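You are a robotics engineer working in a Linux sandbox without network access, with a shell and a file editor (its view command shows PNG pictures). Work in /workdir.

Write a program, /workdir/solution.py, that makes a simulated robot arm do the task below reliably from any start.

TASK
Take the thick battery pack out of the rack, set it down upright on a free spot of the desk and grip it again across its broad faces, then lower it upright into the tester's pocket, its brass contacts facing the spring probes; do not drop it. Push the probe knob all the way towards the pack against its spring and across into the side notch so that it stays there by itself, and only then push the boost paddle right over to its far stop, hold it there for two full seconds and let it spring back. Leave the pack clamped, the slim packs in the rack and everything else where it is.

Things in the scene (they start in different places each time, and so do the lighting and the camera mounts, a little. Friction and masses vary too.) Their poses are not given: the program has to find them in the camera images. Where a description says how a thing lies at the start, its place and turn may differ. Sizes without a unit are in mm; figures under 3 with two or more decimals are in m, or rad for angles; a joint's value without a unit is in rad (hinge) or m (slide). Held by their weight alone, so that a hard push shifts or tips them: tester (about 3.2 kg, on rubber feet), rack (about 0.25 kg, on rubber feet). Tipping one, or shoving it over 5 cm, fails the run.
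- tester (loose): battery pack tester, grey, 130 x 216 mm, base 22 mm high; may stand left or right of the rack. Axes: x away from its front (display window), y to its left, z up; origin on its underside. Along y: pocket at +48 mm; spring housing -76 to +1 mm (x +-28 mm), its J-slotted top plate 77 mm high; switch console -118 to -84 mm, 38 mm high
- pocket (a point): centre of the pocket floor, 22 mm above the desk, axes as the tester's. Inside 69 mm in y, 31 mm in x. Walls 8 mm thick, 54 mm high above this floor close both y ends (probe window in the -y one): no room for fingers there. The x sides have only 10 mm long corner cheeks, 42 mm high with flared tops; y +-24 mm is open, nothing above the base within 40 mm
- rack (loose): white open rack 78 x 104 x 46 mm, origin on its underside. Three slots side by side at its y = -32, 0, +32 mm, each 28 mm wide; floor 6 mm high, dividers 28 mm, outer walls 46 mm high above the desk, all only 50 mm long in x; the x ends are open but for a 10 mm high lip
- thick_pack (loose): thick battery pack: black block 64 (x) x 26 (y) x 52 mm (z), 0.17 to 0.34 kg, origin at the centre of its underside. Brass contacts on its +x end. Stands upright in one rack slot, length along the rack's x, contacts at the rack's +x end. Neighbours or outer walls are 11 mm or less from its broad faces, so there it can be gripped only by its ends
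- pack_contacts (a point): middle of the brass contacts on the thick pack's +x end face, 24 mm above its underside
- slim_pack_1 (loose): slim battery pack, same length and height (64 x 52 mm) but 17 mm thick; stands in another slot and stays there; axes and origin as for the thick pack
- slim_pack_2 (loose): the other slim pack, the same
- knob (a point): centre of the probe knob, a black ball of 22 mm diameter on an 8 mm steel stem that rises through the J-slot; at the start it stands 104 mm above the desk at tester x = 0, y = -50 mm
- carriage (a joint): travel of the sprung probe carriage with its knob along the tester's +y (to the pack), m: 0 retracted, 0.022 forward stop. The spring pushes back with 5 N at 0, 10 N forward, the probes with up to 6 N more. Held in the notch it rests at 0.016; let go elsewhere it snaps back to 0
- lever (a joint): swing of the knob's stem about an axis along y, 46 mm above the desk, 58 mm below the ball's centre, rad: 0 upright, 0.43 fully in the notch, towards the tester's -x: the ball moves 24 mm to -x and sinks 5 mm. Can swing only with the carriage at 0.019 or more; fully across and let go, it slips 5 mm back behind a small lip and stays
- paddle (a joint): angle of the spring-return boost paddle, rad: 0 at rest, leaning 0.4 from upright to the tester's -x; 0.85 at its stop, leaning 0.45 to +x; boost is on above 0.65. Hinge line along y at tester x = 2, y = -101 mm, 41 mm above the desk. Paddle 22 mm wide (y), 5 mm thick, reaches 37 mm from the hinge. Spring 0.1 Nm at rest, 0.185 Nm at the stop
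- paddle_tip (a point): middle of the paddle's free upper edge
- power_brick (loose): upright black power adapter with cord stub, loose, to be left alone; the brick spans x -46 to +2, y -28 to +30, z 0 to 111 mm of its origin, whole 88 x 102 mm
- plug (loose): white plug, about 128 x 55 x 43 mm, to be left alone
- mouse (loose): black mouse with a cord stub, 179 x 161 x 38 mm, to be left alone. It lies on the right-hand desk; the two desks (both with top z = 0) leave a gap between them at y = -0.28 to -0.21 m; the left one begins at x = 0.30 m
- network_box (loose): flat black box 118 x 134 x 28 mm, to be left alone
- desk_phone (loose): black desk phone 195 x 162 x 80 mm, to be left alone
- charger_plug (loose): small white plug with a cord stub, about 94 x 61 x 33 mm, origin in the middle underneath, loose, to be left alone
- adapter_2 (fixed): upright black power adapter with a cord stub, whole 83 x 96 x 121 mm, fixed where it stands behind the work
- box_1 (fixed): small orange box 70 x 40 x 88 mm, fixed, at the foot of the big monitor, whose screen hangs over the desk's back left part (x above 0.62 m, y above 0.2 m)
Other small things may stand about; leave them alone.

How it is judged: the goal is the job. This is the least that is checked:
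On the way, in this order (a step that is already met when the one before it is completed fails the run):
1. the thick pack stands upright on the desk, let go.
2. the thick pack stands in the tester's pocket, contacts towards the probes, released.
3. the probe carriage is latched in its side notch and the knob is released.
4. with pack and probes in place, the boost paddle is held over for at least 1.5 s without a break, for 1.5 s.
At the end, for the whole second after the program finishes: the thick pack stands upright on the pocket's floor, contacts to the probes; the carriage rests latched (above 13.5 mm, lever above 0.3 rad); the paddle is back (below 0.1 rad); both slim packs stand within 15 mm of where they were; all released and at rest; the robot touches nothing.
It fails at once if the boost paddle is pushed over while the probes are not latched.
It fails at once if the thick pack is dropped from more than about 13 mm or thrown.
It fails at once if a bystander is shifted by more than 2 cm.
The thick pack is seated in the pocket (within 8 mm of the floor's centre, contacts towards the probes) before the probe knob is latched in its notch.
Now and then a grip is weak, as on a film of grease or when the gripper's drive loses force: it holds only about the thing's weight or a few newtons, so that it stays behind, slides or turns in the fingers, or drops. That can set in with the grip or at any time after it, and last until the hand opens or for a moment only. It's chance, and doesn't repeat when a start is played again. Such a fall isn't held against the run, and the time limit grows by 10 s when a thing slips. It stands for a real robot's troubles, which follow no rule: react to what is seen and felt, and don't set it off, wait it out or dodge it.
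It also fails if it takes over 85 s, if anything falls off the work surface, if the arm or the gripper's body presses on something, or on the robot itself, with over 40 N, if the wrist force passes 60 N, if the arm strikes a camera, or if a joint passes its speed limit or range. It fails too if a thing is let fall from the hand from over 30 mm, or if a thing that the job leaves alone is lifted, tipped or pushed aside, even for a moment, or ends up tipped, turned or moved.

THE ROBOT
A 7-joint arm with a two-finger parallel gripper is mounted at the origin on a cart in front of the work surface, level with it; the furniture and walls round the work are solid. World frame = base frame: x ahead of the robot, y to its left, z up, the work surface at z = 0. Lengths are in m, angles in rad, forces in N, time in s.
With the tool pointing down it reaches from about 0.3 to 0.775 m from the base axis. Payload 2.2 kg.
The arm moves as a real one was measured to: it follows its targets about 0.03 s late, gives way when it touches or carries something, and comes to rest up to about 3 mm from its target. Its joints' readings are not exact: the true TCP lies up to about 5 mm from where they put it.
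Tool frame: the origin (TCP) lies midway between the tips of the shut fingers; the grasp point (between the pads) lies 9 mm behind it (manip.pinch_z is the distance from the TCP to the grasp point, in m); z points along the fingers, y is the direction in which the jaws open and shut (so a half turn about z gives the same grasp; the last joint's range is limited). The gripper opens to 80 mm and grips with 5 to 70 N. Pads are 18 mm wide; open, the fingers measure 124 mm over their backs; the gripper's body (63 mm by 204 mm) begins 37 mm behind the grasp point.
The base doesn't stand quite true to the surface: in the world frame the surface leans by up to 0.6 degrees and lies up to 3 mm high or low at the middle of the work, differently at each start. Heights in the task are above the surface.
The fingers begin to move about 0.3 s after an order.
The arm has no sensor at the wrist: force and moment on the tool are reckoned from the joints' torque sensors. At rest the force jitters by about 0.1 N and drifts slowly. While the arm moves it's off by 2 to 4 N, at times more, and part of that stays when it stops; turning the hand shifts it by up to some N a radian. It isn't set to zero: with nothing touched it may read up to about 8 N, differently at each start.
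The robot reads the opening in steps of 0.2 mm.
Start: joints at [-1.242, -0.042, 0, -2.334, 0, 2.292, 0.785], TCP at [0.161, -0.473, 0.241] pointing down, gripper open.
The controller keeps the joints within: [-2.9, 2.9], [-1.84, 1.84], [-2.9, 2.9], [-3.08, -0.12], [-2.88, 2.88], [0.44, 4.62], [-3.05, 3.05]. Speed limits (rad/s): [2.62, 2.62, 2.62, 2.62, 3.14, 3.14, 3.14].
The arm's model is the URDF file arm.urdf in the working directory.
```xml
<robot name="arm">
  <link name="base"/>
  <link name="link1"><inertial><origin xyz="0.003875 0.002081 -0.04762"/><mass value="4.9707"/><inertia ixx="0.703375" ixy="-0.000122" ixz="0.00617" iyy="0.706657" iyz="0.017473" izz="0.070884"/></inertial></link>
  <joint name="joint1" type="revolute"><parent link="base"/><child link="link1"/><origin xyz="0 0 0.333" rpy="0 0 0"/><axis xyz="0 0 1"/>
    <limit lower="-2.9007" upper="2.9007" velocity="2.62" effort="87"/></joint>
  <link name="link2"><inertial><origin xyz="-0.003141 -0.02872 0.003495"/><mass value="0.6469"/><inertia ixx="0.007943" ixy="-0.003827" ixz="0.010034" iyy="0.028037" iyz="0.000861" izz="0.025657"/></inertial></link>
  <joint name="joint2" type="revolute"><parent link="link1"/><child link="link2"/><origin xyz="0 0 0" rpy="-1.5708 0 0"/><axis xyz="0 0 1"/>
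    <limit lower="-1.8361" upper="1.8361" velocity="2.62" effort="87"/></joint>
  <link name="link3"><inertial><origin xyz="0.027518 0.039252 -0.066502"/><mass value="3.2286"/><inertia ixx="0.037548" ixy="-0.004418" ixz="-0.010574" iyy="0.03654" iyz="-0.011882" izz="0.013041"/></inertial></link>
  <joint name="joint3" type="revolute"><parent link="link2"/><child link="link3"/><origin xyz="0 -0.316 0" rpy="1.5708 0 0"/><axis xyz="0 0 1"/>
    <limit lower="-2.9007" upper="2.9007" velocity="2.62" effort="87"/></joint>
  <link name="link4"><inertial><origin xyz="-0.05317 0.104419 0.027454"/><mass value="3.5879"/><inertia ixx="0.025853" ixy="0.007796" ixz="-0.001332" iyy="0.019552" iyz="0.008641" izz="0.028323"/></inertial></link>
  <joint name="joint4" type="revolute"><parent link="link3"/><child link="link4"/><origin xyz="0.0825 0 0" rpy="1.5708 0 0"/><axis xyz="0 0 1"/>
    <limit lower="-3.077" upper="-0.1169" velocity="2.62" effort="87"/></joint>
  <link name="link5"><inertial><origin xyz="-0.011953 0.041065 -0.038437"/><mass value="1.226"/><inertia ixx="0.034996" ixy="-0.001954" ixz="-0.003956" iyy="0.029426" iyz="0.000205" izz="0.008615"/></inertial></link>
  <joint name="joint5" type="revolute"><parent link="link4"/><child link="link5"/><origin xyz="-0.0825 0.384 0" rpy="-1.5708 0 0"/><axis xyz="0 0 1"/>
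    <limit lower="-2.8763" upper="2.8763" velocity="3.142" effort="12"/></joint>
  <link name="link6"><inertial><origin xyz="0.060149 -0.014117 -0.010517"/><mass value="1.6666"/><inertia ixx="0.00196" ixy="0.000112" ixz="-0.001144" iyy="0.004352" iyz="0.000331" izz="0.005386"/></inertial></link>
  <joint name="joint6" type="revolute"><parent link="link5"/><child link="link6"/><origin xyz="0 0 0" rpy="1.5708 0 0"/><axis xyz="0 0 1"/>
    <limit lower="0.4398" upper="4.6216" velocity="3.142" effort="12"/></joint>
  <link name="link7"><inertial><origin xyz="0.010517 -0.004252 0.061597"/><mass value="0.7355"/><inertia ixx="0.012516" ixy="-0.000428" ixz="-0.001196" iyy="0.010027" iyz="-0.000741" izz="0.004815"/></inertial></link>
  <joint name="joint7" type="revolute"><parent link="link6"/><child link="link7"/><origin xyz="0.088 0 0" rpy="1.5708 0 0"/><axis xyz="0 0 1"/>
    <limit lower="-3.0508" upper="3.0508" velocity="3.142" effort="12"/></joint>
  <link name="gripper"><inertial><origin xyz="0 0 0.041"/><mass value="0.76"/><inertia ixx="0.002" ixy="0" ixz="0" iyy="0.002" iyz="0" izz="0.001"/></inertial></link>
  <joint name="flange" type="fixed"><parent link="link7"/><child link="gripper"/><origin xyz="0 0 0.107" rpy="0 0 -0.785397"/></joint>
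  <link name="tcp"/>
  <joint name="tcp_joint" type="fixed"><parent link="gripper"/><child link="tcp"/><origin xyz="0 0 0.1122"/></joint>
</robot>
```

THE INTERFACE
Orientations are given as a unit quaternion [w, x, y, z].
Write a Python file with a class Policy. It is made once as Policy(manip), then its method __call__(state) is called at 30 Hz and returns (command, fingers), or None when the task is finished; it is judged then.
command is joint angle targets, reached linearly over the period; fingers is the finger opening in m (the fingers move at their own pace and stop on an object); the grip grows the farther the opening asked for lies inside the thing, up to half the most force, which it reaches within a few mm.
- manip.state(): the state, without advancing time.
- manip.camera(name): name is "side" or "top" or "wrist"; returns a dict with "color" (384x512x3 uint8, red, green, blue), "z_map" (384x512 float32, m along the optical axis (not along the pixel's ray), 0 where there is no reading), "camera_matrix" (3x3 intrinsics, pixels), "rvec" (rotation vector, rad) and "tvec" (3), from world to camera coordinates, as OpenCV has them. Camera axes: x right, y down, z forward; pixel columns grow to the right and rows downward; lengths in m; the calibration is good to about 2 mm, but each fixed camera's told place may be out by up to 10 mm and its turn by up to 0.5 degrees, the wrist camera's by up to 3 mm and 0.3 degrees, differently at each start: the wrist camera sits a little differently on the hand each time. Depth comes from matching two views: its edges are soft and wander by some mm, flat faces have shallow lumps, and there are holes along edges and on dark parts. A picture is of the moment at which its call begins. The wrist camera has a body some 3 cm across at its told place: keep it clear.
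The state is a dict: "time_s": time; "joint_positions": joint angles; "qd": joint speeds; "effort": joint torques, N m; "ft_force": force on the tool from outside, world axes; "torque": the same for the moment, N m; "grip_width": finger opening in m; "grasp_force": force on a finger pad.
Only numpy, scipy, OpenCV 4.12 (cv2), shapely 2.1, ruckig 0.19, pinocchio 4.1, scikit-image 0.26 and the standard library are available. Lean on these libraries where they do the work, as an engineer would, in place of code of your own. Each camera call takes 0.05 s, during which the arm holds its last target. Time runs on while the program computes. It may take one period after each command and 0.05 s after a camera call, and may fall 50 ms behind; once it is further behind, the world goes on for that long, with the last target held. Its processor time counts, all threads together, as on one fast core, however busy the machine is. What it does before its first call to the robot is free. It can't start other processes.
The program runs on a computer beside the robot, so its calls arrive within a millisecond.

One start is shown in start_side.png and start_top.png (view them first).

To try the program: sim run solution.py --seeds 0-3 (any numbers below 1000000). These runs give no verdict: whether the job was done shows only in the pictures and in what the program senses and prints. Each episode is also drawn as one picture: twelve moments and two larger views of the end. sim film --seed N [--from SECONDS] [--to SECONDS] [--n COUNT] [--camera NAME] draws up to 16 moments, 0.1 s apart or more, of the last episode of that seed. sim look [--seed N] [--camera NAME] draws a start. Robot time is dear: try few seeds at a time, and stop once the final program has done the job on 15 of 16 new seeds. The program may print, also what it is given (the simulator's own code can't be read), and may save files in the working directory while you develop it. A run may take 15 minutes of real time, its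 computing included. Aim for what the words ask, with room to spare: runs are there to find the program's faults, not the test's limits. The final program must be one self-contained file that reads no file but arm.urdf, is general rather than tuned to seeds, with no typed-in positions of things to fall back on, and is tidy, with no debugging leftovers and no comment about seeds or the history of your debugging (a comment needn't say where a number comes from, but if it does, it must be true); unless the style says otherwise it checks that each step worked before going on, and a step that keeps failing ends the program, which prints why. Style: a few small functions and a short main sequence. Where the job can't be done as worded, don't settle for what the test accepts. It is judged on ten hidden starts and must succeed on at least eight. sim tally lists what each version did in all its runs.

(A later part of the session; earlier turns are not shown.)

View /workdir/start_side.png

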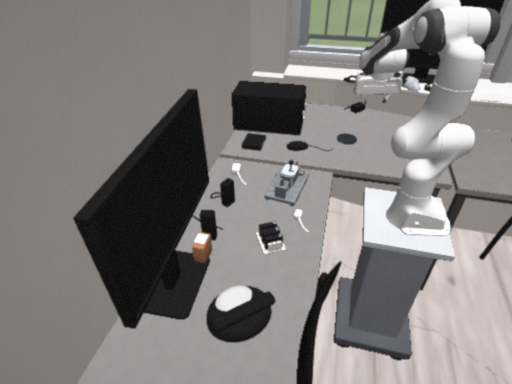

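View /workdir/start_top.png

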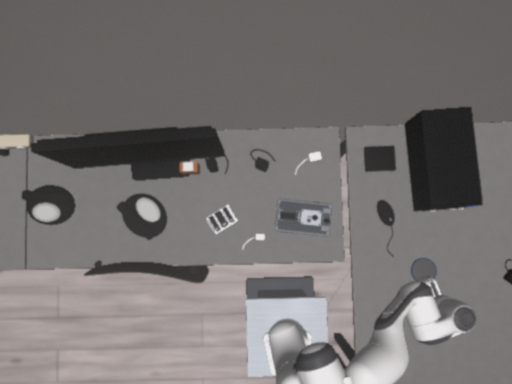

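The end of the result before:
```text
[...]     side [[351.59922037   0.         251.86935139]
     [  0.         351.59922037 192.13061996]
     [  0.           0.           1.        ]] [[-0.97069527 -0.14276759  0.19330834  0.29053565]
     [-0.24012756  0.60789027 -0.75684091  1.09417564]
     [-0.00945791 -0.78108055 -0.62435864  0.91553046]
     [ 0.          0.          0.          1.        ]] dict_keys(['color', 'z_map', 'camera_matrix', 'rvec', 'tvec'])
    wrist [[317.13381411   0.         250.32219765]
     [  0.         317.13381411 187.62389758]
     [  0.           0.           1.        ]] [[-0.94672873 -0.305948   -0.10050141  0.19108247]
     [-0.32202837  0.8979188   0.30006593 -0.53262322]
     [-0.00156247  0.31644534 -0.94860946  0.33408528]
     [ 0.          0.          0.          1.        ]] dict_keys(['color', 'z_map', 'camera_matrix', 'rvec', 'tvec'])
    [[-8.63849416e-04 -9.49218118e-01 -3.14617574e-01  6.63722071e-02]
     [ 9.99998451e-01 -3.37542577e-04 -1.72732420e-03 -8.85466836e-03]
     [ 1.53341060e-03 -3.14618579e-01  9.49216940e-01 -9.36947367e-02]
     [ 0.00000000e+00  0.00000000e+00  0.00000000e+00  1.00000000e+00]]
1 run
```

```bash
cd /workdir; cat > dev/viz.py <<'E'
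import numpy as np, cv2, pickle
def pose(c):
    R=cv2.Rodrigues(np.array(c['rvec'],float))[0]; return R.T, -R.T@np.ravel(c['tvec'])
def cloud(c):
    K=c['camera_matrix']; z=c['z_map']; v,u=np.indices(z.shape)
    P=np.stack([(u-K[0,2])/K[0,0]*z,(v-K[1,2])/K[1,1]*z,z],-1)
    R,t=pose(c); return P@R.T+t, z>0
def hcol(h,ok,lo,hi):
    im=cv2.applyColorMap((np.clip((h-lo)/(hi-lo),0,1)*255).astype(np.uint8),cv2.COLORMAP_TURBO); im[~ok]=(255,0,255); return im
E
python -c "
import sys; sys.path.insert(0,'dev')
from viz import *
d=pickle.load(open('dev/data/p0.pkl','rb'))
ims=[]
for n in ('top','side'):
    P,ok=cloud(d[n]); ims.append(np.hstack([hcol(P[...,2],ok,-.02,.13),hcol(P[...,2],ok,-.02,.7)]))
    m=ok&(P[...,2]>.14)&(P[...,0]>.3)&(P[...,1]>-.3)&(P[...,1]<.6)&(P[...,0]<.95)
    for z in np.arange(.14,.7,.05):
        mm=m&(P[...,2]>z)&(P[...,2]<z+.05)
        if mm.any(): print(n,round(z,2),P[mm].min(0).round(3),P[mm].max(0).round(3),mm.sum())
cv2.imwrite('/tmp/m.png',cv2.resize(np.vstack(ims),None,fx=1.5,fy=1.5,interpolation=0))
"
```

View /tmp/m.png

```text
top 0.14 [ 0.667 -0.299  0.14 ] [0.873 0.598 0.19 ] 866
top 0.19 [ 0.676 -0.3    0.19 ] [0.873 0.6   0.24 ] 1035
top 0.24 [ 0.678 -0.298  0.24 ] [0.873 0.6   0.29 ] 1240
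top 0.29 [ 0.679 -0.3    0.29 ] [0.874 0.6   0.34 ] 1360
top 0.34 [ 0.681 -0.299  0.34 ] [0.875 0.6   0.39 ] 1481
top 0.39 [ 0.682 -0.299  0.39 ] [0.875 0.599 0.44 ] 1679
top 0.44 [ 0.684 -0.3    0.44 ] [0.875 0.6   0.49 ] 1831
top 0.49 [ 0.684 -0.3    0.49 ] [0.873 0.6   0.54 ] 2838
top 0.54 [ 0.688 -0.299  0.54 ] [0.873 0.6   0.59 ] 2038
top 0.59 [ 0.861 -0.299  0.59 ] [0.874 0.599 0.64 ] 2026
top 0.64 [ 0.86 -0.3   0.64] [0.875 0.599 0.69 ] 2328
top 0.69 [ 0.863 -0.3    0.69 ] [0.876 0.6   0.74 ] 2517
side 0.14 [ 0.675 -0.299  0.141] [0.866 0.595 0.19 ] 176
side 0.19 [ 0.667 -0.3    0.19 ] [0.868 0.6   0.24 ] 824
side 0.24 [ 0.671 -0.299  0.24 ] [0.87 0.6  0.29] 932
side 0.29 [ 0.672 -0.297  0.29 ] [0.868 0.6   0.34 ] 1048
side 0.34 [ 0.673 -0.299  0.34 ] [0.869 0.6   0.39 ] 1859
side 0.39 [ 0.675 -0.299  0.39 ] [0.87 0.6  0.44] 3849
side 0.44 [ 0.676 -0.298  0.44 ] [0.87 0.6  0.49] 4158
side 0.49 [ 0.673 -0.3    0.49 ] [0.87 0.6  0.54] 4529
side 0.54 [ 0.86 -0.3   0.54] [0.871 0.6   0.59 ] 3503
side 0.59 [ 0.86  -0.298  0.59 ] [0.871 0.6   0.64 ] 3904
side 0.64 [ 0.861 -0.3    0.64 ] [0.871 0.6   0.69 ] 4227
side 0.69 [ 0.862 -0.088  0.69 ] [0.871 0.6   0.74 ] 4038
```

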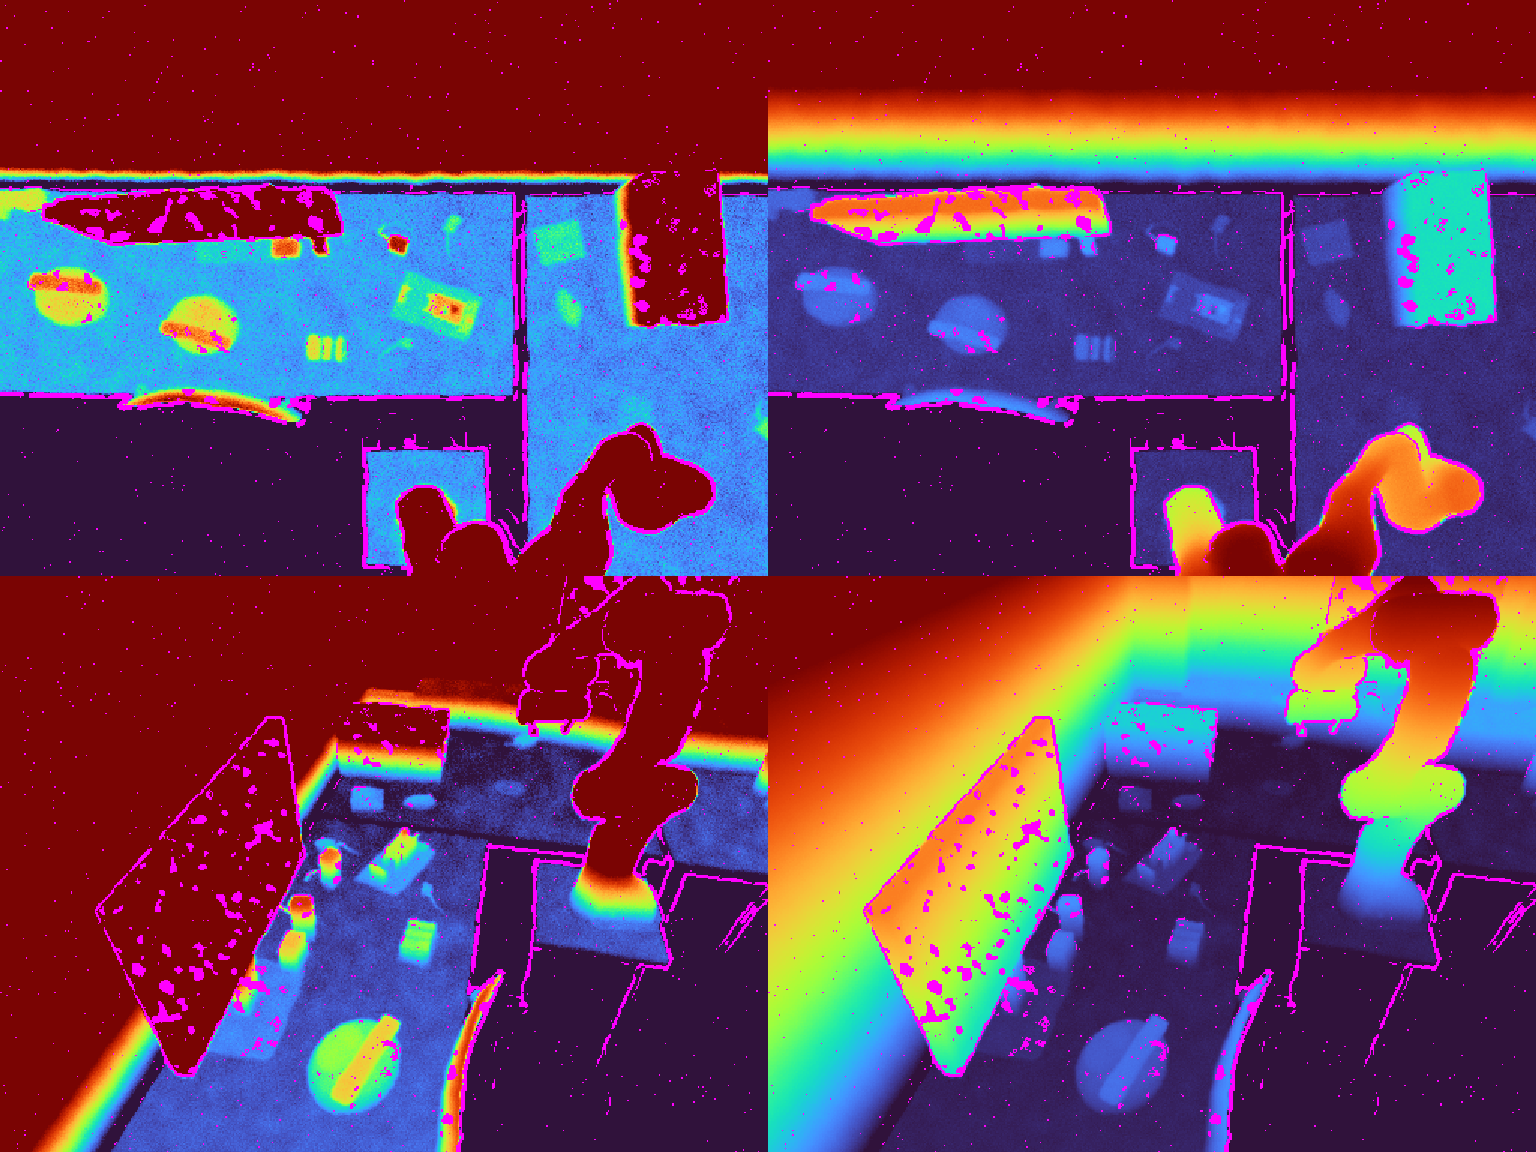

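```bash
cd /workdir; cat > dev/probe1.py <<'E'
import numpy as np, pickle, glob
class Policy:
    def __init__(s, manip):
        n=len(glob.glob('dev/data/top_*.pkl'))
        out={'top':[manip.camera('top') for _ in range(3)],'side':[manip.camera('side')]}
        pickle.dump(out,open(f'dev/data/top_{n:02d}.pkl','wb')); print(n, out['top'][0]['tvec'])
    def __call__(s,st):
        return None
E
sim run dev/probe1.py --seeds 0-15 | grep -v peaks | grep -v printed; ls dev/data pics
```

```text
seed 0: ran (1.5 s)
    0 [0.11686211 0.57375608 1.82575029]
seed 1: ran (1.5 s)
    0 [0.11709485 0.53326783 1.83074367]
seed 2: ran (1.5 s)
    0 [0.12350496 0.55773061 1.84704649]
seed 3: ran (1.5 s)
    0 [0.10397199 0.54967695 1.84213482]
seed 4: ran (1.5 s)
    1 [0.11897343 0.57118985 1.81633202]
seed 5: ran (1.5 s)
    1 [0.1136695  0.56026861 1.83898017]
seed 6: ran (1.5 s)
    1 [0.0766738  0.55312348 1.85160641]
seed 7: ran (1.5 s)
    1 [0.08435148 0.54846875 1.81840698]
seed 8: ran (1.5 s)
    2 [0.10372571 0.56330585 1.83738142]
seed 9: ran (1.5 s)
    2 [0.11530293 0.56828929 1.84200316]
seed 10: ran (1.5 s)
    2 [0.104741   0.55070278 1.855905  ]
seed 11: ran (1.5 s)
    2 [0.09937238 0.56808602 1.80595764]
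seed 12: ran (1.5 s)
    3 [0.0905933  0.56486843 1.84089754]
seed 13: ran (1.5 s)
    3 [0.12844413 0.55943875 1.83052844]
seed 14: ran (1.5 s)
    3 [0.12331922 0.57111089 1.80651388]
seed 15: ran (1.5 s)
    3 [0.11728253 0.55736323 1.81000311]
16 run
dev/data:
p0.pkl
top_00.pkl
top_01.pkl
top_02.pkl
top_03.pkl

pics:
look_1.png
look_2.png
look_3.png
look_4.png
look_5.png
look_6.png
look_7.png
```

```bash
cd /workdir; cat > dev/base.py <<'E'
import numpy as np, pickle, cv2, time
import pinocchio as pin
from scipy import ndimage
from scipy.spatial.transform import Rotation
DT=1/30
CELL=0.004
X0,X1,Y0,Y1=0.26,0.82,-0.30,0.60
TESTER=[(-.065,.065,-.108,.108,.022),(-.028,.028,-.076,.001,.077),(-.055,.055,-.118,-.084,.038),
        (-.0235,.0235,.0055,.0135,.076),(-.0235,.0235,.0825,.0905,.076),(-.011,.011,-.061,-.039,.110)]
RACK=[(-.039,.039,-.052,.052,.010),(-.025,.025,-.052,.052,.040),(-.032,.032,-.042,.042,.050)]
def camera_pose(c):
    T=np.eye(4); R=cv2.Rodrigues(np.asarray(c['rvec'],float))[0]
    T[:3,:3]=R.T; T[:3,3]=-R.T@np.ravel(c['tvec']); return T
def cloud(c):
    K=c['camera_matrix']; z=c['z_map']; v,u=np.nonzero(z>0); d=z[v,u]
    T=camera_pose(c)
    return np.c_[(u-K[0,2])/K[0,0]*d,(v-K[1,2])/K[1,1]*d,d]@T[:3,:3].T+T[:3,3]
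def desk_plane(P):
    P=P[np.abs(P[:,2])<.025]; A=np.c_[P[:,:2],np.ones(len(P))]; w=np.array([0,0,np.median(P[:,2])])
    for tol in (.012,.006,.004):
        k=np.abs(P[:,2]-A@w)<tol; w=np.linalg.lstsq(A[k],P[k,2],rcond=None)[0]
    return w
def height_map(shots):
    P=np.vstack([cloud(s) for s in shots])
    P=P[(P[:,0]>X0)&(P[:,0]<X1)&(P[:,1]>Y0)&(P[:,1]<Y1)]
    w=desk_plane(P); h=P[:,2]-P[:,:2]@w[:2]-w[2]
    shape=(round((X1-X0)/CELL),round((Y1-Y0)/CELL))
    idx=np.ravel_multi_index((((P[:,0]-X0)/CELL).astype(int),((P[:,1]-Y0)/CELL).astype(int)),shape)
    n=np.bincount(idx,minlength=shape[0]*shape[1]).reshape(shape)
    H=np.bincount(idx,h,minlength=n.size).reshape(shape)/np.maximum(n,1)
    near=ndimage.distance_transform_edt(n==0,return_distances=False,return_indices=True)
    return H[tuple(near)].astype(np.float32)
def find_shape(H,boxes,margin):
    b=np.array(boxes); r=int((np.hypot(np.abs(b[:,:2]).max(),np.abs(b[:,2:4]).max())+margin)/CELL)
    gx,gy=np.mgrid[-r:r+1,-r:r+1]*CELL
    Hp=np.pad(np.clip(H,0,.13),r); best=[]
    for yaw in np.radians(np.arange(-180,180,5)):
        x=np.cos(yaw)*gx+np.sin(yaw)*gy; y=-np.sin(yaw)*gx+np.cos(yaw)*gy
        T=np.zeros(x.shape,np.float32); M=np.zeros(x.shape,np.float32)
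        for x0,x1,y0,y1,z in boxes:
            k=(x>x0)&(x<x1)&(y>y0)&(y<y1); T[k]=np.maximum(T[k],z)
            M[(x>x0-margin)&(x<x1+margin)&(y>y0-margin)&(y<y1+margin)]=1
        T=cv2.GaussianBlur(T,(0,0),1)
        e=cv2.matchTemplate(Hp,T,cv2.TM_SQDIFF,mask=M)/M.sum()
        i,j=np.unravel_index(e.argmin(),e.shape)
        best.append((np.sqrt(max(e[i,j],0)),X0+(i+.5)*CELL,Y0+(j+.5)*CELL,yaw))
    return sorted(best)
E
python -c "
import sys; sys.path.insert(0,'dev')
from base import *; from viz import hcol
import glob
ims=[]
for f in sorted(glob.glob('dev/data/top_*')):
    try: d=pickle.load(open(f,'rb'))
    except Exception as e: print(e); continue
    t=time.process_time();H=height_map(d['top'])
    for B in (TESTER,RACK):
        b=find_shape(H,B,.016); o=[x for x in b if np.hypot(x[1]-b[0][1],x[2]-b[0][2])>.03 or abs(np.sin((x[3]-b[0][3])/2))>.3]
        print(np.round(b[0],4),np.round(o[0],4),np.round(o[6],4))
    print(time.process_time()-t)
    ims.append(cv2.resize(hcol(H,H>-1,-.01,.12)[::-1,::-1],None,fx=3,fy=3,interpolation=0))
cv2.imwrite('/tmp/m.png',np.vstack([np.hstack(ims[:2]),np.hstack(ims[-2:])]))
"
```

View /tmp/m.png

```text
[0.0072 0.458  0.29   0.0873] [ 0.0145  0.462   0.23   -3.0543] [ 0.0161  0.47    0.23   -2.7925]
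[ 0.0073  0.426  -0.054  -0.3491] [ 0.0073  0.426  -0.054   2.7925] [ 0.0106  0.426  -0.054   3.0543]
1.0702422729999999
[ 0.0072  0.482  -0.102  -0.0873] [ 0.0146  0.482  -0.17   -3.1416] [ 0.0157  0.462  -0.11    0.5236]
[ 0.0081  0.466   0.362  -0.3491] [0.0081 0.466  0.362  2.7925] [0.0115 0.466  0.362  2.5307]
1.0695353500000002
[ 0.0071  0.474  -0.082   0.1745] [ 0.0144  0.486  -0.142  -2.9671] [ 0.0155  0.478  -0.146   3.0543]
[ 0.0085  0.506   0.398  -2.9671] [0.0085 0.506  0.398  0.1745] [0.0114 0.506  0.398  0.4363]
0.9674883210000003
[ 0.0068  0.522   0.034  -0.2618] [ 0.0141  0.502  -0.026   2.7925] [ 0.0158  0.494  -0.026   2.5307]
[ 0.0092  0.526   0.238  -2.9671] [0.0092 0.526  0.238  0.1745] [0.0117 0.526  0.238  0.4363]
0.9447178190000001
```

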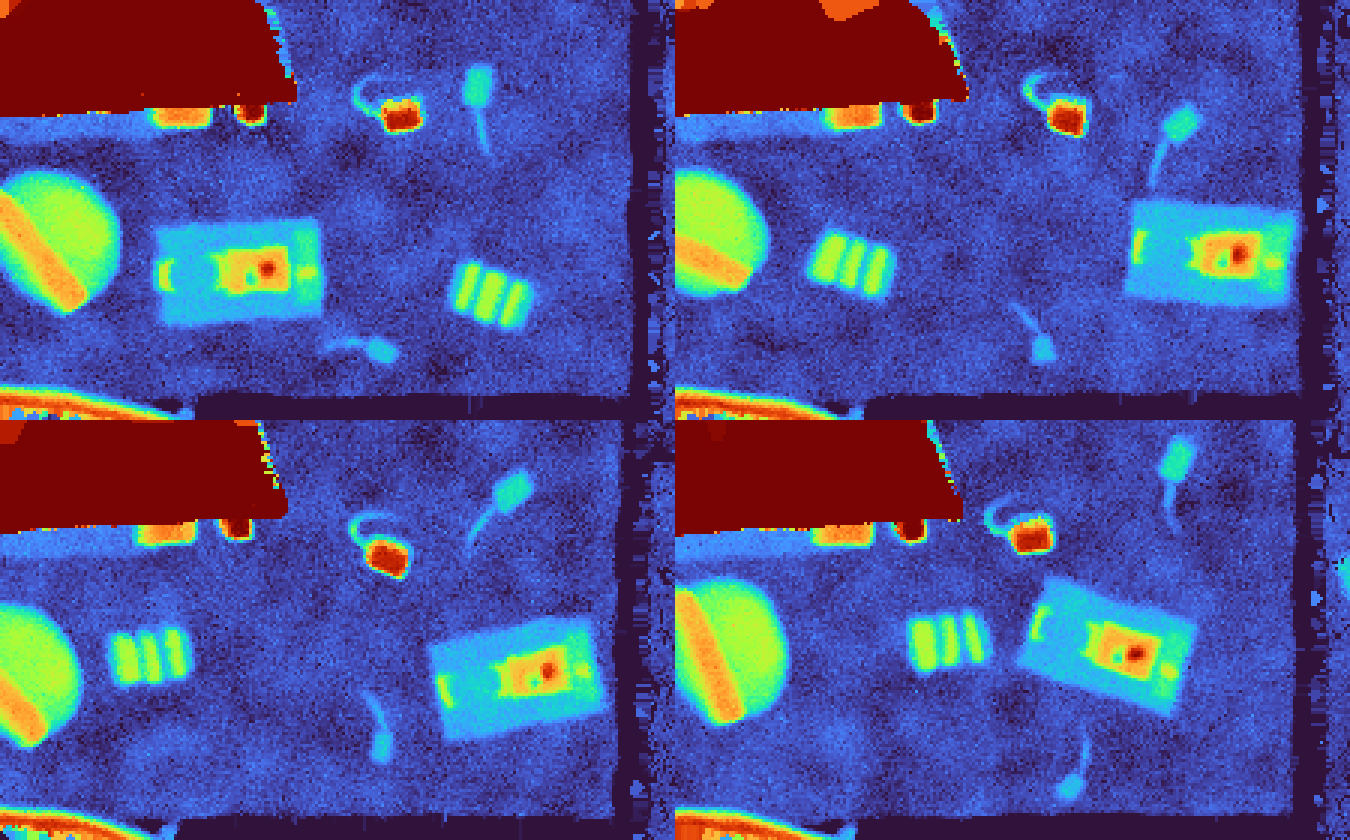

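```bash
cd /workdir; cat > dev/motion.py <<'E'
def tool_pose(p,yaw):
    T=np.eye(4); c,s=np.cos(yaw),np.sin(yaw)
    T[:3,:3]=[[c,s,0],[s,-c,0],[0,0,-1]]; T[:3,3]=p; return T
class Arm:
    def __init__(s,m):
        s.model=pin.buildModelFromUrdf('arm.urdf'); s.data=s.model.createData(); s.tcp=s.model.getFrameId('tcp')
        s.m=m; s.state=m.state(); s.q=np.array(s.state['joint_positions']); s.fingers=.08
        s.p=s.fk(s.q)[:3,3]; R=s.fk(s.q); s.yaw=np.arctan2(R[1,0],R[0,0])
    def fk(s,q):
        pin.framesForwardKinematics(s.model,s.data,q); return s.data.oMf[s.tcp].homogeneous.copy()
    def ik(s,T,q):
        q=q.copy()
        for _ in range(8):
            C=s.fk(q); e=np.r_[T[:3,3]-C[:3,3],pin.log3(T[:3,:3]@C[:3,:3].T)]
            if np.abs(e).max()<1e-6: break
            J=pin.computeFrameJacobian(s.model,s.data,q,s.tcp,pin.LOCAL_WORLD_ALIGNED)
            k=[0,1,3,4,5,6]; q[k]+=np.linalg.solve(J[:,k],e)
        return q
    def go(s,p,yaw,v=.4,w=1.5):
        p=np.array(p,float); p0,y0=s.p,s.yaw; d=np.linalg.norm(p-p0)
        T=max(1.875*d/v,1.875*abs(yaw-y0)/w,np.sqrt(5.8*d/1.5),.2); n=int(np.ceil(T/DT))
        for i in range(1,n+1):
            t=i/n; u=t**3*(10-15*t+6*t*t); s.p=p0+u*(p-p0); s.yaw=y0+u*(yaw-y0)
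            s.q=s.ik(tool_pose(s.p,s.yaw),s.q); yield
    def wait(s,t):
        for _ in range(round(t/DT)): yield
class Policy:
    def __init__(s,m):
        s.a=Arm(m); s.log=[]; s.shots={}; s.g=main(s,s.a)
    def shot(s,name,cam='wrist'):
        st=s.a.m.state(); c=s.a.m.camera(cam); c['state']=st; c['T']=s.a.fk(st['joint_positions']); s.shots[name]=c; return c
    def __call__(s,st):
        s.a.state=st
        try: next(s.g)
        except StopIteration:
            pickle.dump((s.shots,s.log),open(f'dev/data/{TAG}_{s.id}.pkl','wb')); print(s.id); return None
        s.log.append(dict(st,cmd=s.a.q.copy(),p=s.a.p.copy(),yaw=s.a.yaw,T=s.a.fk(st['joint_positions']),fingers=s.a.fingers))
        return s.a.q,s.a.fingers
E
cat > dev/m2.py <<'E'
TAG='v'
def rot(a): return np.array([[np.cos(a),-np.sin(a),0],[np.sin(a),np.cos(a),0],[0,0,1]])
def main(P,a):
    top=P.shot('top','top'); P.id='%04d'%(abs(top['tvec'][0])*1e4)
    H=height_map([top]); t=find_shape(H,TESTER,.016)[0][1:]; r=find_shape(H,RACK,.016)[0][1:]
    P.shots['coarse']=(t,r)
    tp=np.r_[t[:2],0]; rp=np.r_[r[:2],0]; ty=t[2]; ry=(r[2]+np.pi/2)%np.pi-np.pi/2
    views=[('t0',tp+rot(ty)@[0,0,.2],ty),('t1',tp+rot(ty)@[0,.0,.135],ty),('t2',tp+rot(ty)@[0,.048,.135],ty+np.pi/2),('t3',tp+rot(ty)@[0,-.05,.135],ty+np.pi/2),
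      ('r0',rp+rot(ry)@[0,0,.16],ry+np.pi/2),('r1',rp+rot(ry)@[0,0,.08],ry+np.pi/2),('r2',rp+rot(ry)@[0.02,0,.10],ry),('r3',rp+rot(ry)@[-.13,0,.13],ry)]
    for n,p,y in views:
        yield from a.go(p,y); yield from a.wait(.5); P.shot(n)
    a.fingers=0; yield from a.wait(1.5); P.shot('shut')
E
cat dev/base.py dev/motion.py dev/m2.py > dev/probe2.py; sim run dev/probe2.py --seeds 0-3; ls pics dev/data
```

```text
seed 0: ran (18.77 s, 0.6 s of it while the program computed)
  peaks (forces smoothed over 0.04 s; joint_speed as a share of its limit): {'wrist_N': 3.09, 'joint_speed': 0.47}
  printed:
    1168
seed 1: ran (20.0 s, 0.57 s of it while the program computed)
  peaks (forces smoothed over 0.04 s; joint_speed as a share of its limit): {'wrist_N': 3.06, 'joint_speed': 0.47}
  printed:
    1170
seed 2: ran (18.32 s, 0.58 s of it while the program computed)
  peaks (forces smoothed over 0.04 s; joint_speed as a share of its limit): {'wrist_N': 3.24, 'joint_speed': 0.47}
  printed:
    1235
seed 3: ran (19.62 s, 0.59 s of it while the program computed)
  peaks (forces smoothed over 0.04 s; joint_speed as a share of its limit): {'wrist_N': 3.06, 'joint_speed': 0.47}
  printed:
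    1039
seed 0 drawn, picture: /workdir/pics/film_21_0.png
seed 1 drawn, picture: /workdir/pics/film_21_1.png
seed 2 drawn, picture: /workdir/pics/film_21_2.png
seed 3 drawn, picture: /workdir/pics/film_21_3.png
4 run
dev/data:
p0.pkl
top_00.pkl
top_01.pkl
top_02.pkl
top_03.pkl
v_1039.pkl
v_1168.pkl
v_1170.pkl
v_1235.pkl

pics:
film_21_0.png
film_21_1.png
film_21_2.png
film_21_3.png
look_1.png
look_2.png
look_3.png
look_4.png
look_5.png
look_6.png
look_7.png
```

```bash
cd /workdir; python -c "
import sys; sys.path.insert(0,'dev')
from viz import *
s,l=pickle.load(open('dev/data/v_1168.pkl','rb'))
for f,ns in (('a',['t0','t1','t2','t3']),('b',['r0','r1','r3','shut'])):
  rows=[]
  for n in ns:
    P,ok=cloud(s[n]); rows.append(np.vstack([s[n]['color'][...,::-1],hcol(P[...,2],ok,-.01,.12)]))
  cv2.imwrite(f'/tmp/{f}.png',np.hstack(rows))
"
```

View /tmp/a.png

View /tmp/b.png

View /workdir/pics/film_21_0.png

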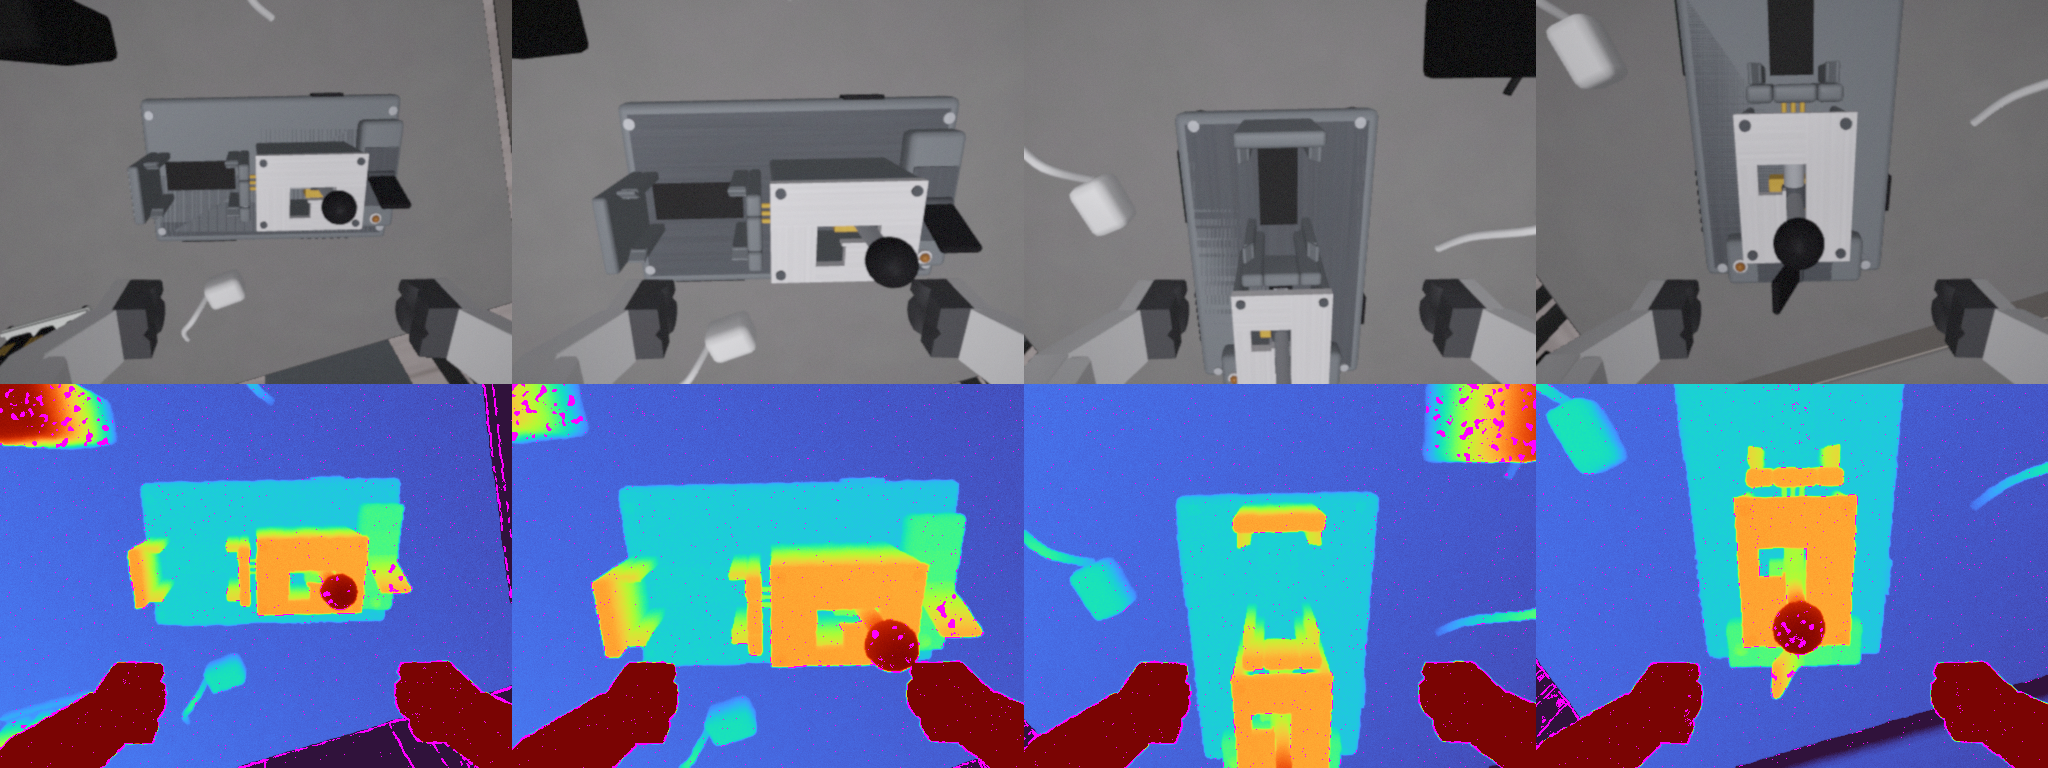

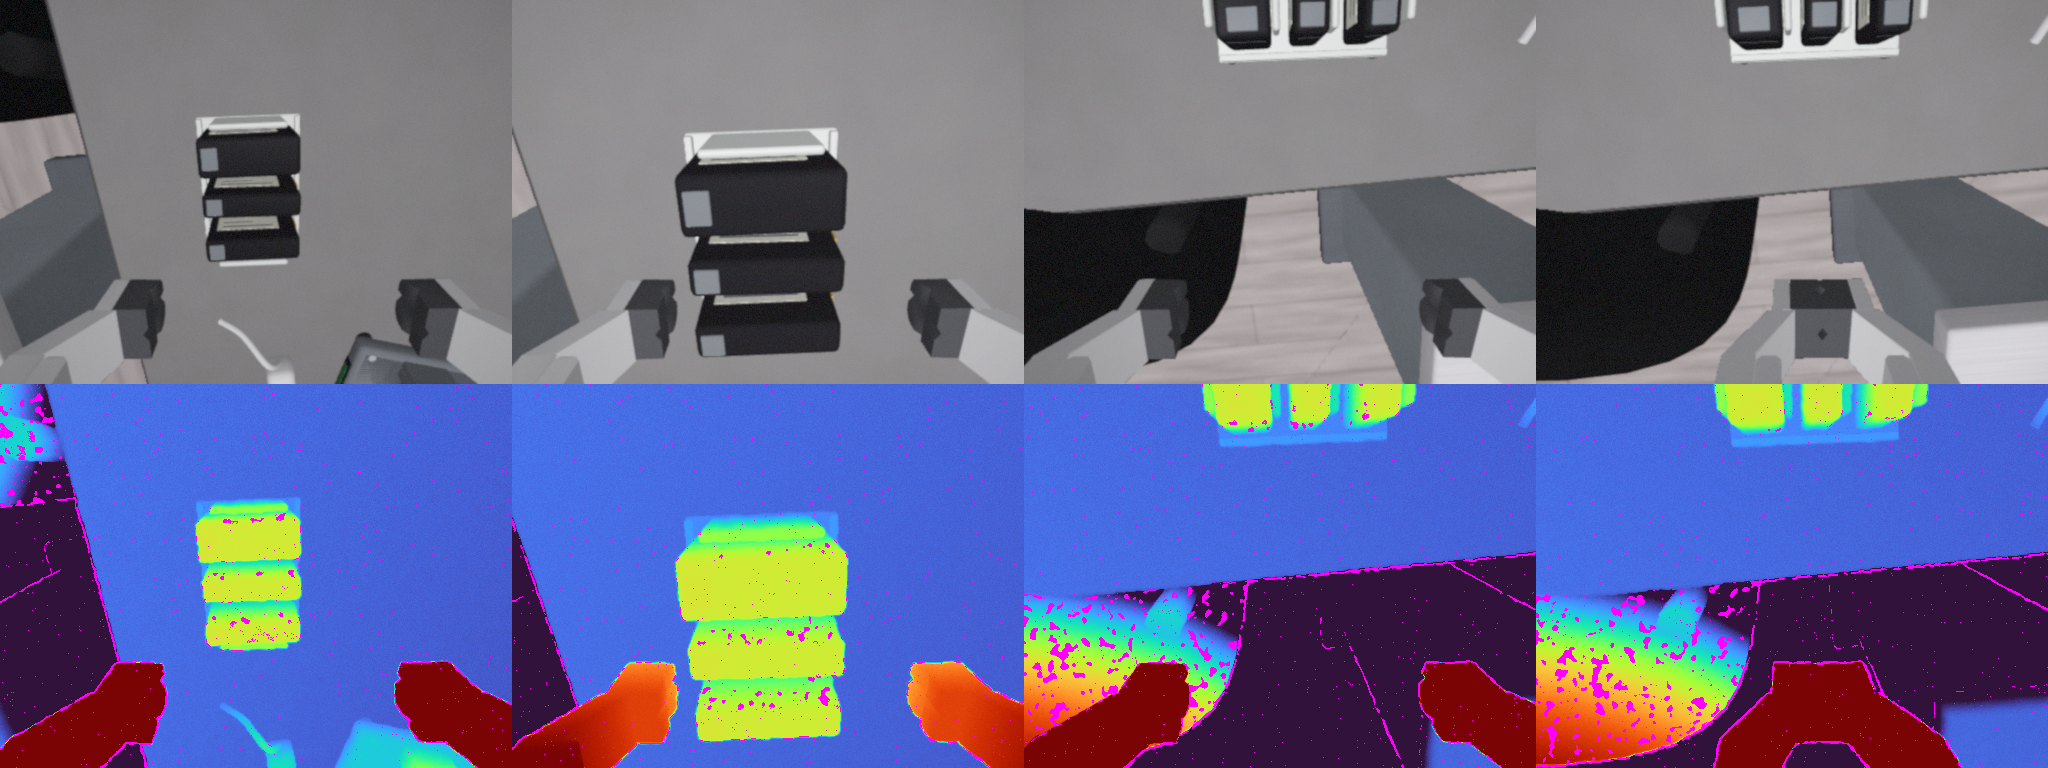

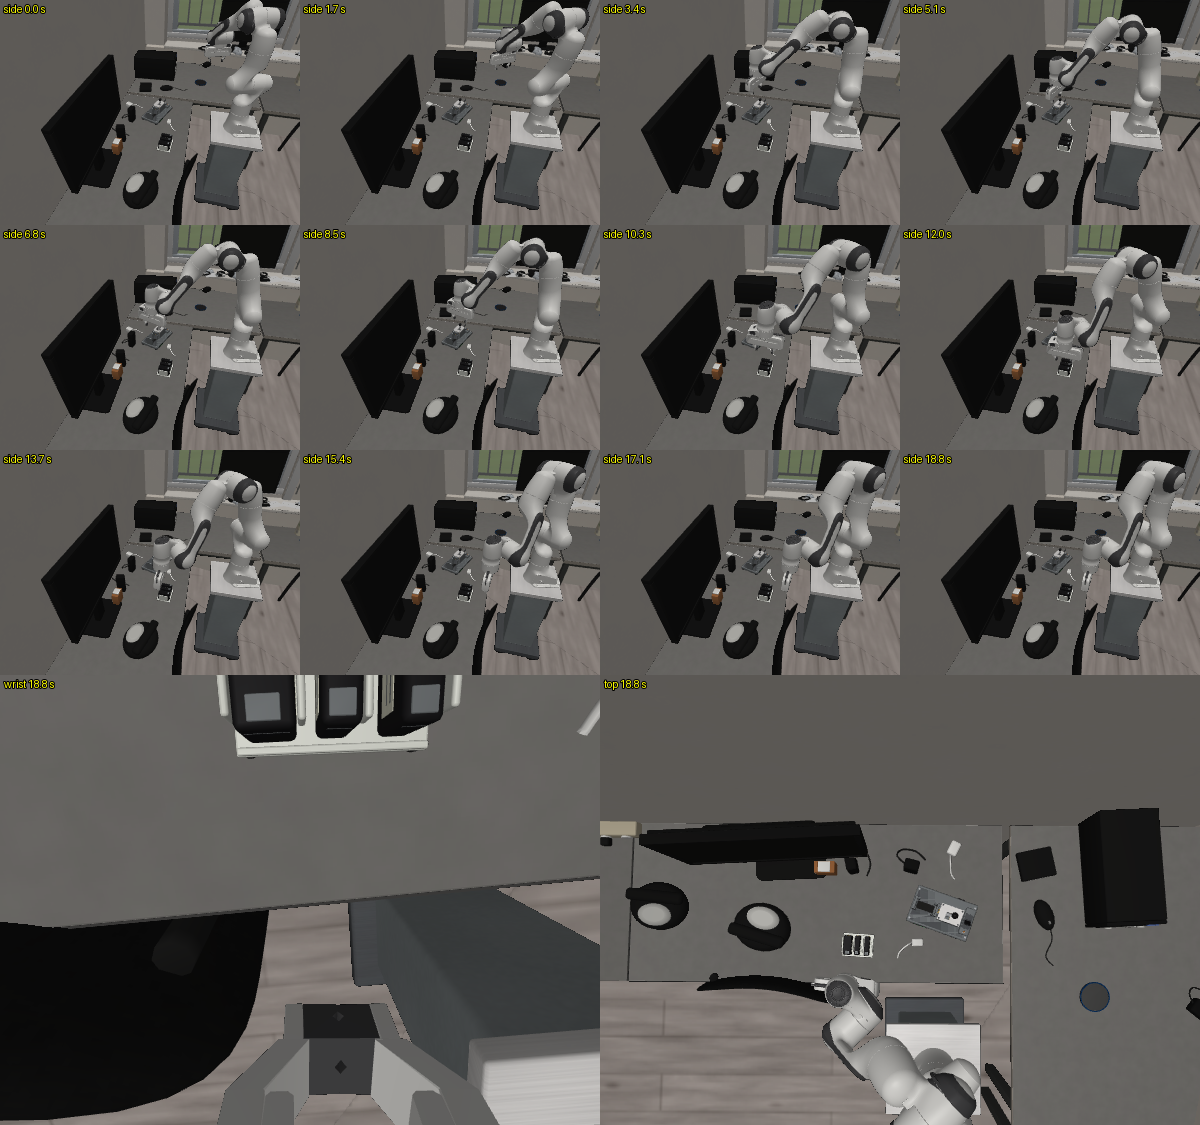

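```bash
cd /workdir; cat > dev/an1.py <<'E'
import sys; sys.path.insert(0,'dev')
from viz import *
import glob
np.set_printoptions(precision=2,suppress=True,linewidth=160)
def rot(a): return np.array([[np.cos(a),-np.sin(a),0],[np.sin(a),np.cos(a),0],[0,0,1]])
for f in sorted(glob.glob('dev/data/v_*')):
    s,l=pickle.load(open(f,'rb')); print(f,s['coarse'])
    for n in ['t0','t1','t2','t3','r0','r1','r2','r3']:
        c=s[n]; P,ok=cloud(c); col=c['color'].astype(int)
        k=ok&(np.abs(P[...,2])<.012); Q=P[k]; A=np.c_[Q[:,:2]-c['T'][:2,3],np.ones(len(Q))]; w=np.array([0,0,np.median(Q[:,2])])
        for tol in (.006,.003,.002):
            m=np.abs(Q[:,2]-A@w)<tol; w=np.linalg.lstsq(A[m],Q[m,2],rcond=None)[0]
        h=P[...,2]-(P[...,:2]-c['T'][:2,3])@w[:2]-w[2]
        e=[x for x in l if x['time_s']<=c['state']['time_s']][-1]
        R,t=pose(c); C=np.eye(4);C[:3,:3]=R;C[:3,3]=t; X=np.linalg.inv(c['T'])@C
        out=f"{n} plane {w*1e3} sd {np.std(Q[m,2]-A[m]@w)*1e3:.2f} track {(c['T'][:3,3]-e['p'])*1e3} rot {cv2.Rodrigues(c['T'][:3,:3]@(rot(e['yaw'])@np.diag([1,-1,-1])).T)[0].ravel()*1e3} cam {X[:3,3]*1e3} F {c['state']['ft_force']}"
        if n[0]=='t':
            k=ok&(np.abs(h-.077)<.004)&(col.min(-1)>.8*np.percentile(col.min(-1)[ok&(np.abs(h-.077)<.004)],70))
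            nl,lab,st,_=cv2.connectedComponentsWithStats(k.astype(np.uint8)); k=lab==1+st[1:,4].argmax()
            r=cv2.minAreaRect((P[k][:,:2]*1e3).astype(np.float32)); out+=f"\n      plate {np.array([*r[0],*r[1],r[2]])} h {np.median(h[k])*1e3:.1f}"
        print(out)
    c=s['shut']; P,ok=cloud(c); Q=(P[ok]-c['T'][:3,3])@c['T'][:3,:3]; Q=Q[Q[:,2]<.01]
    k=(Q[:,2]>-.014); print('shut',np.percentile(Q[k],[1,50,99],axis=0).T.ravel()*1e3)
E
python dev/an1.py
```

```text
dev/data/v_1039.pkl ((np.float64(0.458), np.float64(0.29), np.float64(0.08726646259971647)), (np.float64(0.42600000000000005), np.float64(-0.05399999999999999), np.float64(-0.3490658503988659)))
t0 plane [2.46 6.38 0.68] sd 0.70 track [-0.52 -0.53 -0.41] rot [ 2.18 -0.49 -2.91] cam [ 66.37  -8.85 -93.69] F [-2.58 -0.06  1.09]
      plate [458.01 269.38  56.97  77.76   3.26] h 77.0
t1 plane [2.06 6.97 0.38] sd 0.66 track [-0.47 -0.46 -0.43] rot [ 0.67  2.57 -2.94] cam [ 66.37  -8.86 -93.7 ] F [0.31 0.54 0.02]
      plate [458.22 269.15  57.82  78.61   3.6 ] h 77.1
t2 plane [0.11 1.   0.5 ] sd 0.67 track [-0.2  -0.86 -0.3 ] rot [-0.16 -2.83 -1.75] cam [ 66.37  -8.85 -93.71] F [-0.92 -2.2  -0.08]
      plate [459.92 268.19  57.03  80.97   3.63] h 77.0
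t3 plane [0.43 1.16 0.23] sd 0.64 track [-0.31 -0.76 -0.38] rot [-1.99 -0.71 -0.43] cam [ 66.37  -8.86 -93.69] F [-2.32 -1.88  0.22]
      plate [460.21 268.41  56.8   78.51   3.57] h 77.0
r0 plane [ 0.51  4.22 -0.91] sd 0.68 track [ 0.77 -0.46 -0.88] rot [-1.64 -1.22  0.46] cam [ 66.37  -8.86 -93.7 ] F [-1.41 -1.24 -0.72]
r1 plane [ 0.53  5.17 -1.36] sd 0.63 track [-0.24 -0.34  0.08] rot [-1.19  0.79  0.69] cam [ 66.36  -8.85 -93.69] F [-1.95 -1.32 -0.74]
r2 plane [ 4.74  9.81 -1.07] sd 0.64 track [-0.01 -0.06 -1.4 ] rot [ 1.61 -1.09 -0.63] cam [ 66.37  -8.86 -93.69] F [-2.51  0.98 -0.93]
r3 plane [ 4.18  5.86 -2.06] sd 0.67 track [-0.38  0.34 -0.38] rot [ 1.19  0.65 -0.89] cam [ 66.37  -8.86 -93.7 ] F [-1.06 -0.36  0.62]
shut [-31.85   8.19   9.07 -20.25   0.68  24.21 -13.94 -10.43   7.14]
dev/data/v_1168.pkl ((np.float64(0.534), np.float64(-0.01799999999999996), np.float64(-0.3490658503988659)), (np.float64(0.42200000000000004), np.float64(0.26600000000000007), np.float64(-0.08726646259971647)))
t0 plane [-4.2  14.03  4.43] sd 0.68 track [-0.61 -0.34 -0.48] rot [ 0.49 -1.41 -0.51] cam [ 66.37  -8.87 -93.71] F [-5.22  0.1  -3.52]
      plate [513.63 -47.38  78.31  57.82  71.45] h 77.2
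t1 plane [-4.18 14.65  4.3 ] sd 0.65 track [-0.57 -0.26 -0.44] rot [ 1.11  1.85 -0.67] cam [ 66.37  -8.85 -93.69] F [-6.41  0.28 -3.99]
      plate [513.53 -47.92  78.71  58.81  71.59] h 77.2
t2 plane [-11.21   9.47   4.58] sd 0.65 track [-0.53 -0.46 -0.28] rot [-1.88 -2.55 -1.66] cam [ 66.37  -8.86 -93.7 ] F [-7.37 -9.63 -3.81]
      plate [519.17 -44.53  67.06  57.24  70.62] h 77.2
t3 plane [-10.74   9.96   4.03] sd 0.64 track [-0.24 -0.42 -0.67] rot [-1.96  0.98 -0.77] cam [ 66.36  -8.86 -93.7 ] F [ -6.56 -10.74  -2.09]
      plate [517.35 -51.03  79.07  57.38  70.76] h 77.2
r0 plane [-11.49   3.97   5.94] sd 0.66 track [ 0.   -0.99 -0.09] rot [-0.26 -2.54 -0.88] cam [ 66.37  -8.86 -93.69] F [ -4.1  -12.16  -3.19]
r1 plane [-12.06   4.83   5.73] sd 0.63 track [-0.04 -0.73 -0.13] rot [-1.12  0.76 -0.62] cam [ 66.37  -8.87 -93.68] F [ -3.85 -11.71  -3.68]
r2 plane [-6.86 11.64  5.75] sd 0.63 track [-0.   -0.06 -1.44] rot [ 2.42 -0.06 -0.64] cam [ 66.37  -8.86 -93.69] F [-7.45 -0.8  -3.44]
r3 plane [-4.84  8.21  5.88] sd 0.68 track [-0.48 -0.81  0.  ] rot [ 0.41  1.84 -3.12] cam [ 66.37  -8.86 -93.7 ] F [-7.14 -1.8  -3.71]
shut [-34.84   6.26   7.22 -16.11   1.82  35.14 -13.93 -10.07   6.08]
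dev/data/v_1170.pkl ((np.float64(0.522), np.float64(0.36200000000000004), np.float64(0.3490658503988659)), (np.float64(0.454), np.float64(0.03400000000000003), np.float64(-0.17453292519943295)))
t0 plane [-16.97   2.81   2.63] sd 0.69 track [-0.52 -0.54 -0.52] rot [ 2.69  0.27 -2.8 ] cam [ 66.38  -8.85 -93.71] F [ 0.26  5.17 -0.77]
      plate [535.2  318.94  56.86  77.92  18.23] h 77.1
t1 plane [-17.31   3.16   2.42] sd 0.65 track [-0.42 -0.45 -0.73] rot [ 1.13  2.93 -2.79] cam [ 66.37  -8.87 -93.7 ] F [-0.6   6.37 -1.09]
      plate [535.42 318.38  57.84  78.95  18.34] h 77.1
t2 plane [-17.1   -1.77   2.55] sd 0.67 track [-0.12 -0.81 -0.39] rot [ 0.41 -2.77 -1.85] cam [ 66.36  -8.85 -93.7 ] F [-6.5   6.25  0.12]
      plate [533.9  326.69  57.    55.2   18.48] h 77.1
t3 plane [-16.77  -1.08   2.28] sd 0.64 track [ 0.45 -0.85 -0.81] rot [-2.35 -0.54 -1.82] cam [ 66.38  -8.86 -93.69] F [-7.6   6.64 -0.14]
      plate [537.83 314.64  57.18  79.55  18.4 ] h 77.1
r0 plane [-16.73  -0.75   3.05] sd 0.66 track [ 0.19 -0.31 -0.47] rot [-0.94  1.19  0.21] cam [ 66.38  -8.86 -93.7 ] F [-2.87  6.38 -0.96]
r1 plane [-16.88   0.14   2.68] sd 0.63 track [-0.21 -0.42  0.  ] rot [-1.03  0.66  0.34] cam [ 66.38  -8.85 -93.71] F [-3.84  7.31 -0.16]
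r2 plane [-14.72   4.49   2.63] sd 0.64 track [-0.   -0.1  -1.44] rot [ 1.8  -0.8  -0.67] cam [ 66.37  -8.86 -93.7 ] F [ 1.36  2.25 -0.83]
r3 plane [-14.21   0.63   4.  ] sd 0.67 track [-0.39  0.22 -0.4 ] rot [ 1.47 -0.27 -1.31] cam [ 66.37  -8.86 -93.69] F [ 1.18  3.08 -0.07]
shut [-32.58   6.7    7.59 -27.65  -1.95  25.81 -13.93  -9.81   6.03]
dev/data/v_1235.pkl ((np.float64(0.454), np.float64(-0.057999999999999996), np.float64(-0.2617993877991494)), (np.float64(0.498), np.float64(0.22200000000000003), np.float64(-0.6981317007977318)))
t0 plane [-3.57  7.8  -1.06] sd 0.71 track [-0.95 -0.31 -0.24] rot [-0.2   0.9  -0.72] cam [ 66.37  -8.84 -93.7 ] F [ 0.65  0.72 -3.47]
      plate [431.51 -93.84  78.28  57.07  73.69] h 77.3
t1 plane [-3.6   8.35 -1.15] sd 0.66 track [-0.58 -0.24 -0.22] rot [ 0.5   1.67 -0.73] cam [ 66.38  -8.85 -93.71] F [ 2.21  1.47 -0.96]
      plate [431.33 -93.94  78.91  58.39  73.83] h 77.3
t2 plane [-2.71  8.43 -0.78] sd 0.66 track [-0.54 -0.43 -0.14] rot [-2.58 -2.73 -1.53] cam [ 66.37  -8.85 -93.7 ] F [-2.89  0.55 -3.59]
      plate [437.14 -91.17  66.92  57.05  73.54] h 77.3
t3 plane [-2.16  9.52 -1.49] sd 0.66 track [ 0.26 -0.29 -0.5 ] rot [-1.71  1.3  -0.04] cam [ 66.37  -8.85 -93.69] F [-2.66  1.26 -3.05]
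      plate [435.55 -97.9   79.76  57.26  73.85] h 77.3
r0 plane [-3.4   7.12  0.99] sd 0.67 track [-0.12 -0.61 -0.32] rot [ 1.17 -0.79 -1.2 ] cam [ 66.37  -8.84 -93.7 ] F [-2.2   1.96 -3.35]
r1 plane [-3.78  7.9   0.91] sd 0.62 track [-0.26 -0.61 -0.34] rot [ 0.4   2.   -1.32] cam [ 66.37  -8.86 -93.69] F [-1.94  1.1  -2.05]
r2 plane [-4.9   8.15  0.82] sd 0.64 track [ 0.07  0.02 -1.45] rot [ 2.91 -0.84 -0.66] cam [ 66.37  -8.86 -93.7 ] F [-0.83 -0.52 -2.69]
r3 plane [-4.55  5.37  1.28] sd 0.65 track [ 0.28 -0.38 -0.36] rot [ 2.82 -0.41 -2.73] cam [ 66.38  -8.85 -93.71] F [-1.12  1.02 -2.89]
shut [-31.16   5.41   6.37 -31.61   0.71  29.63 -13.86  -9.21   6.71]
```

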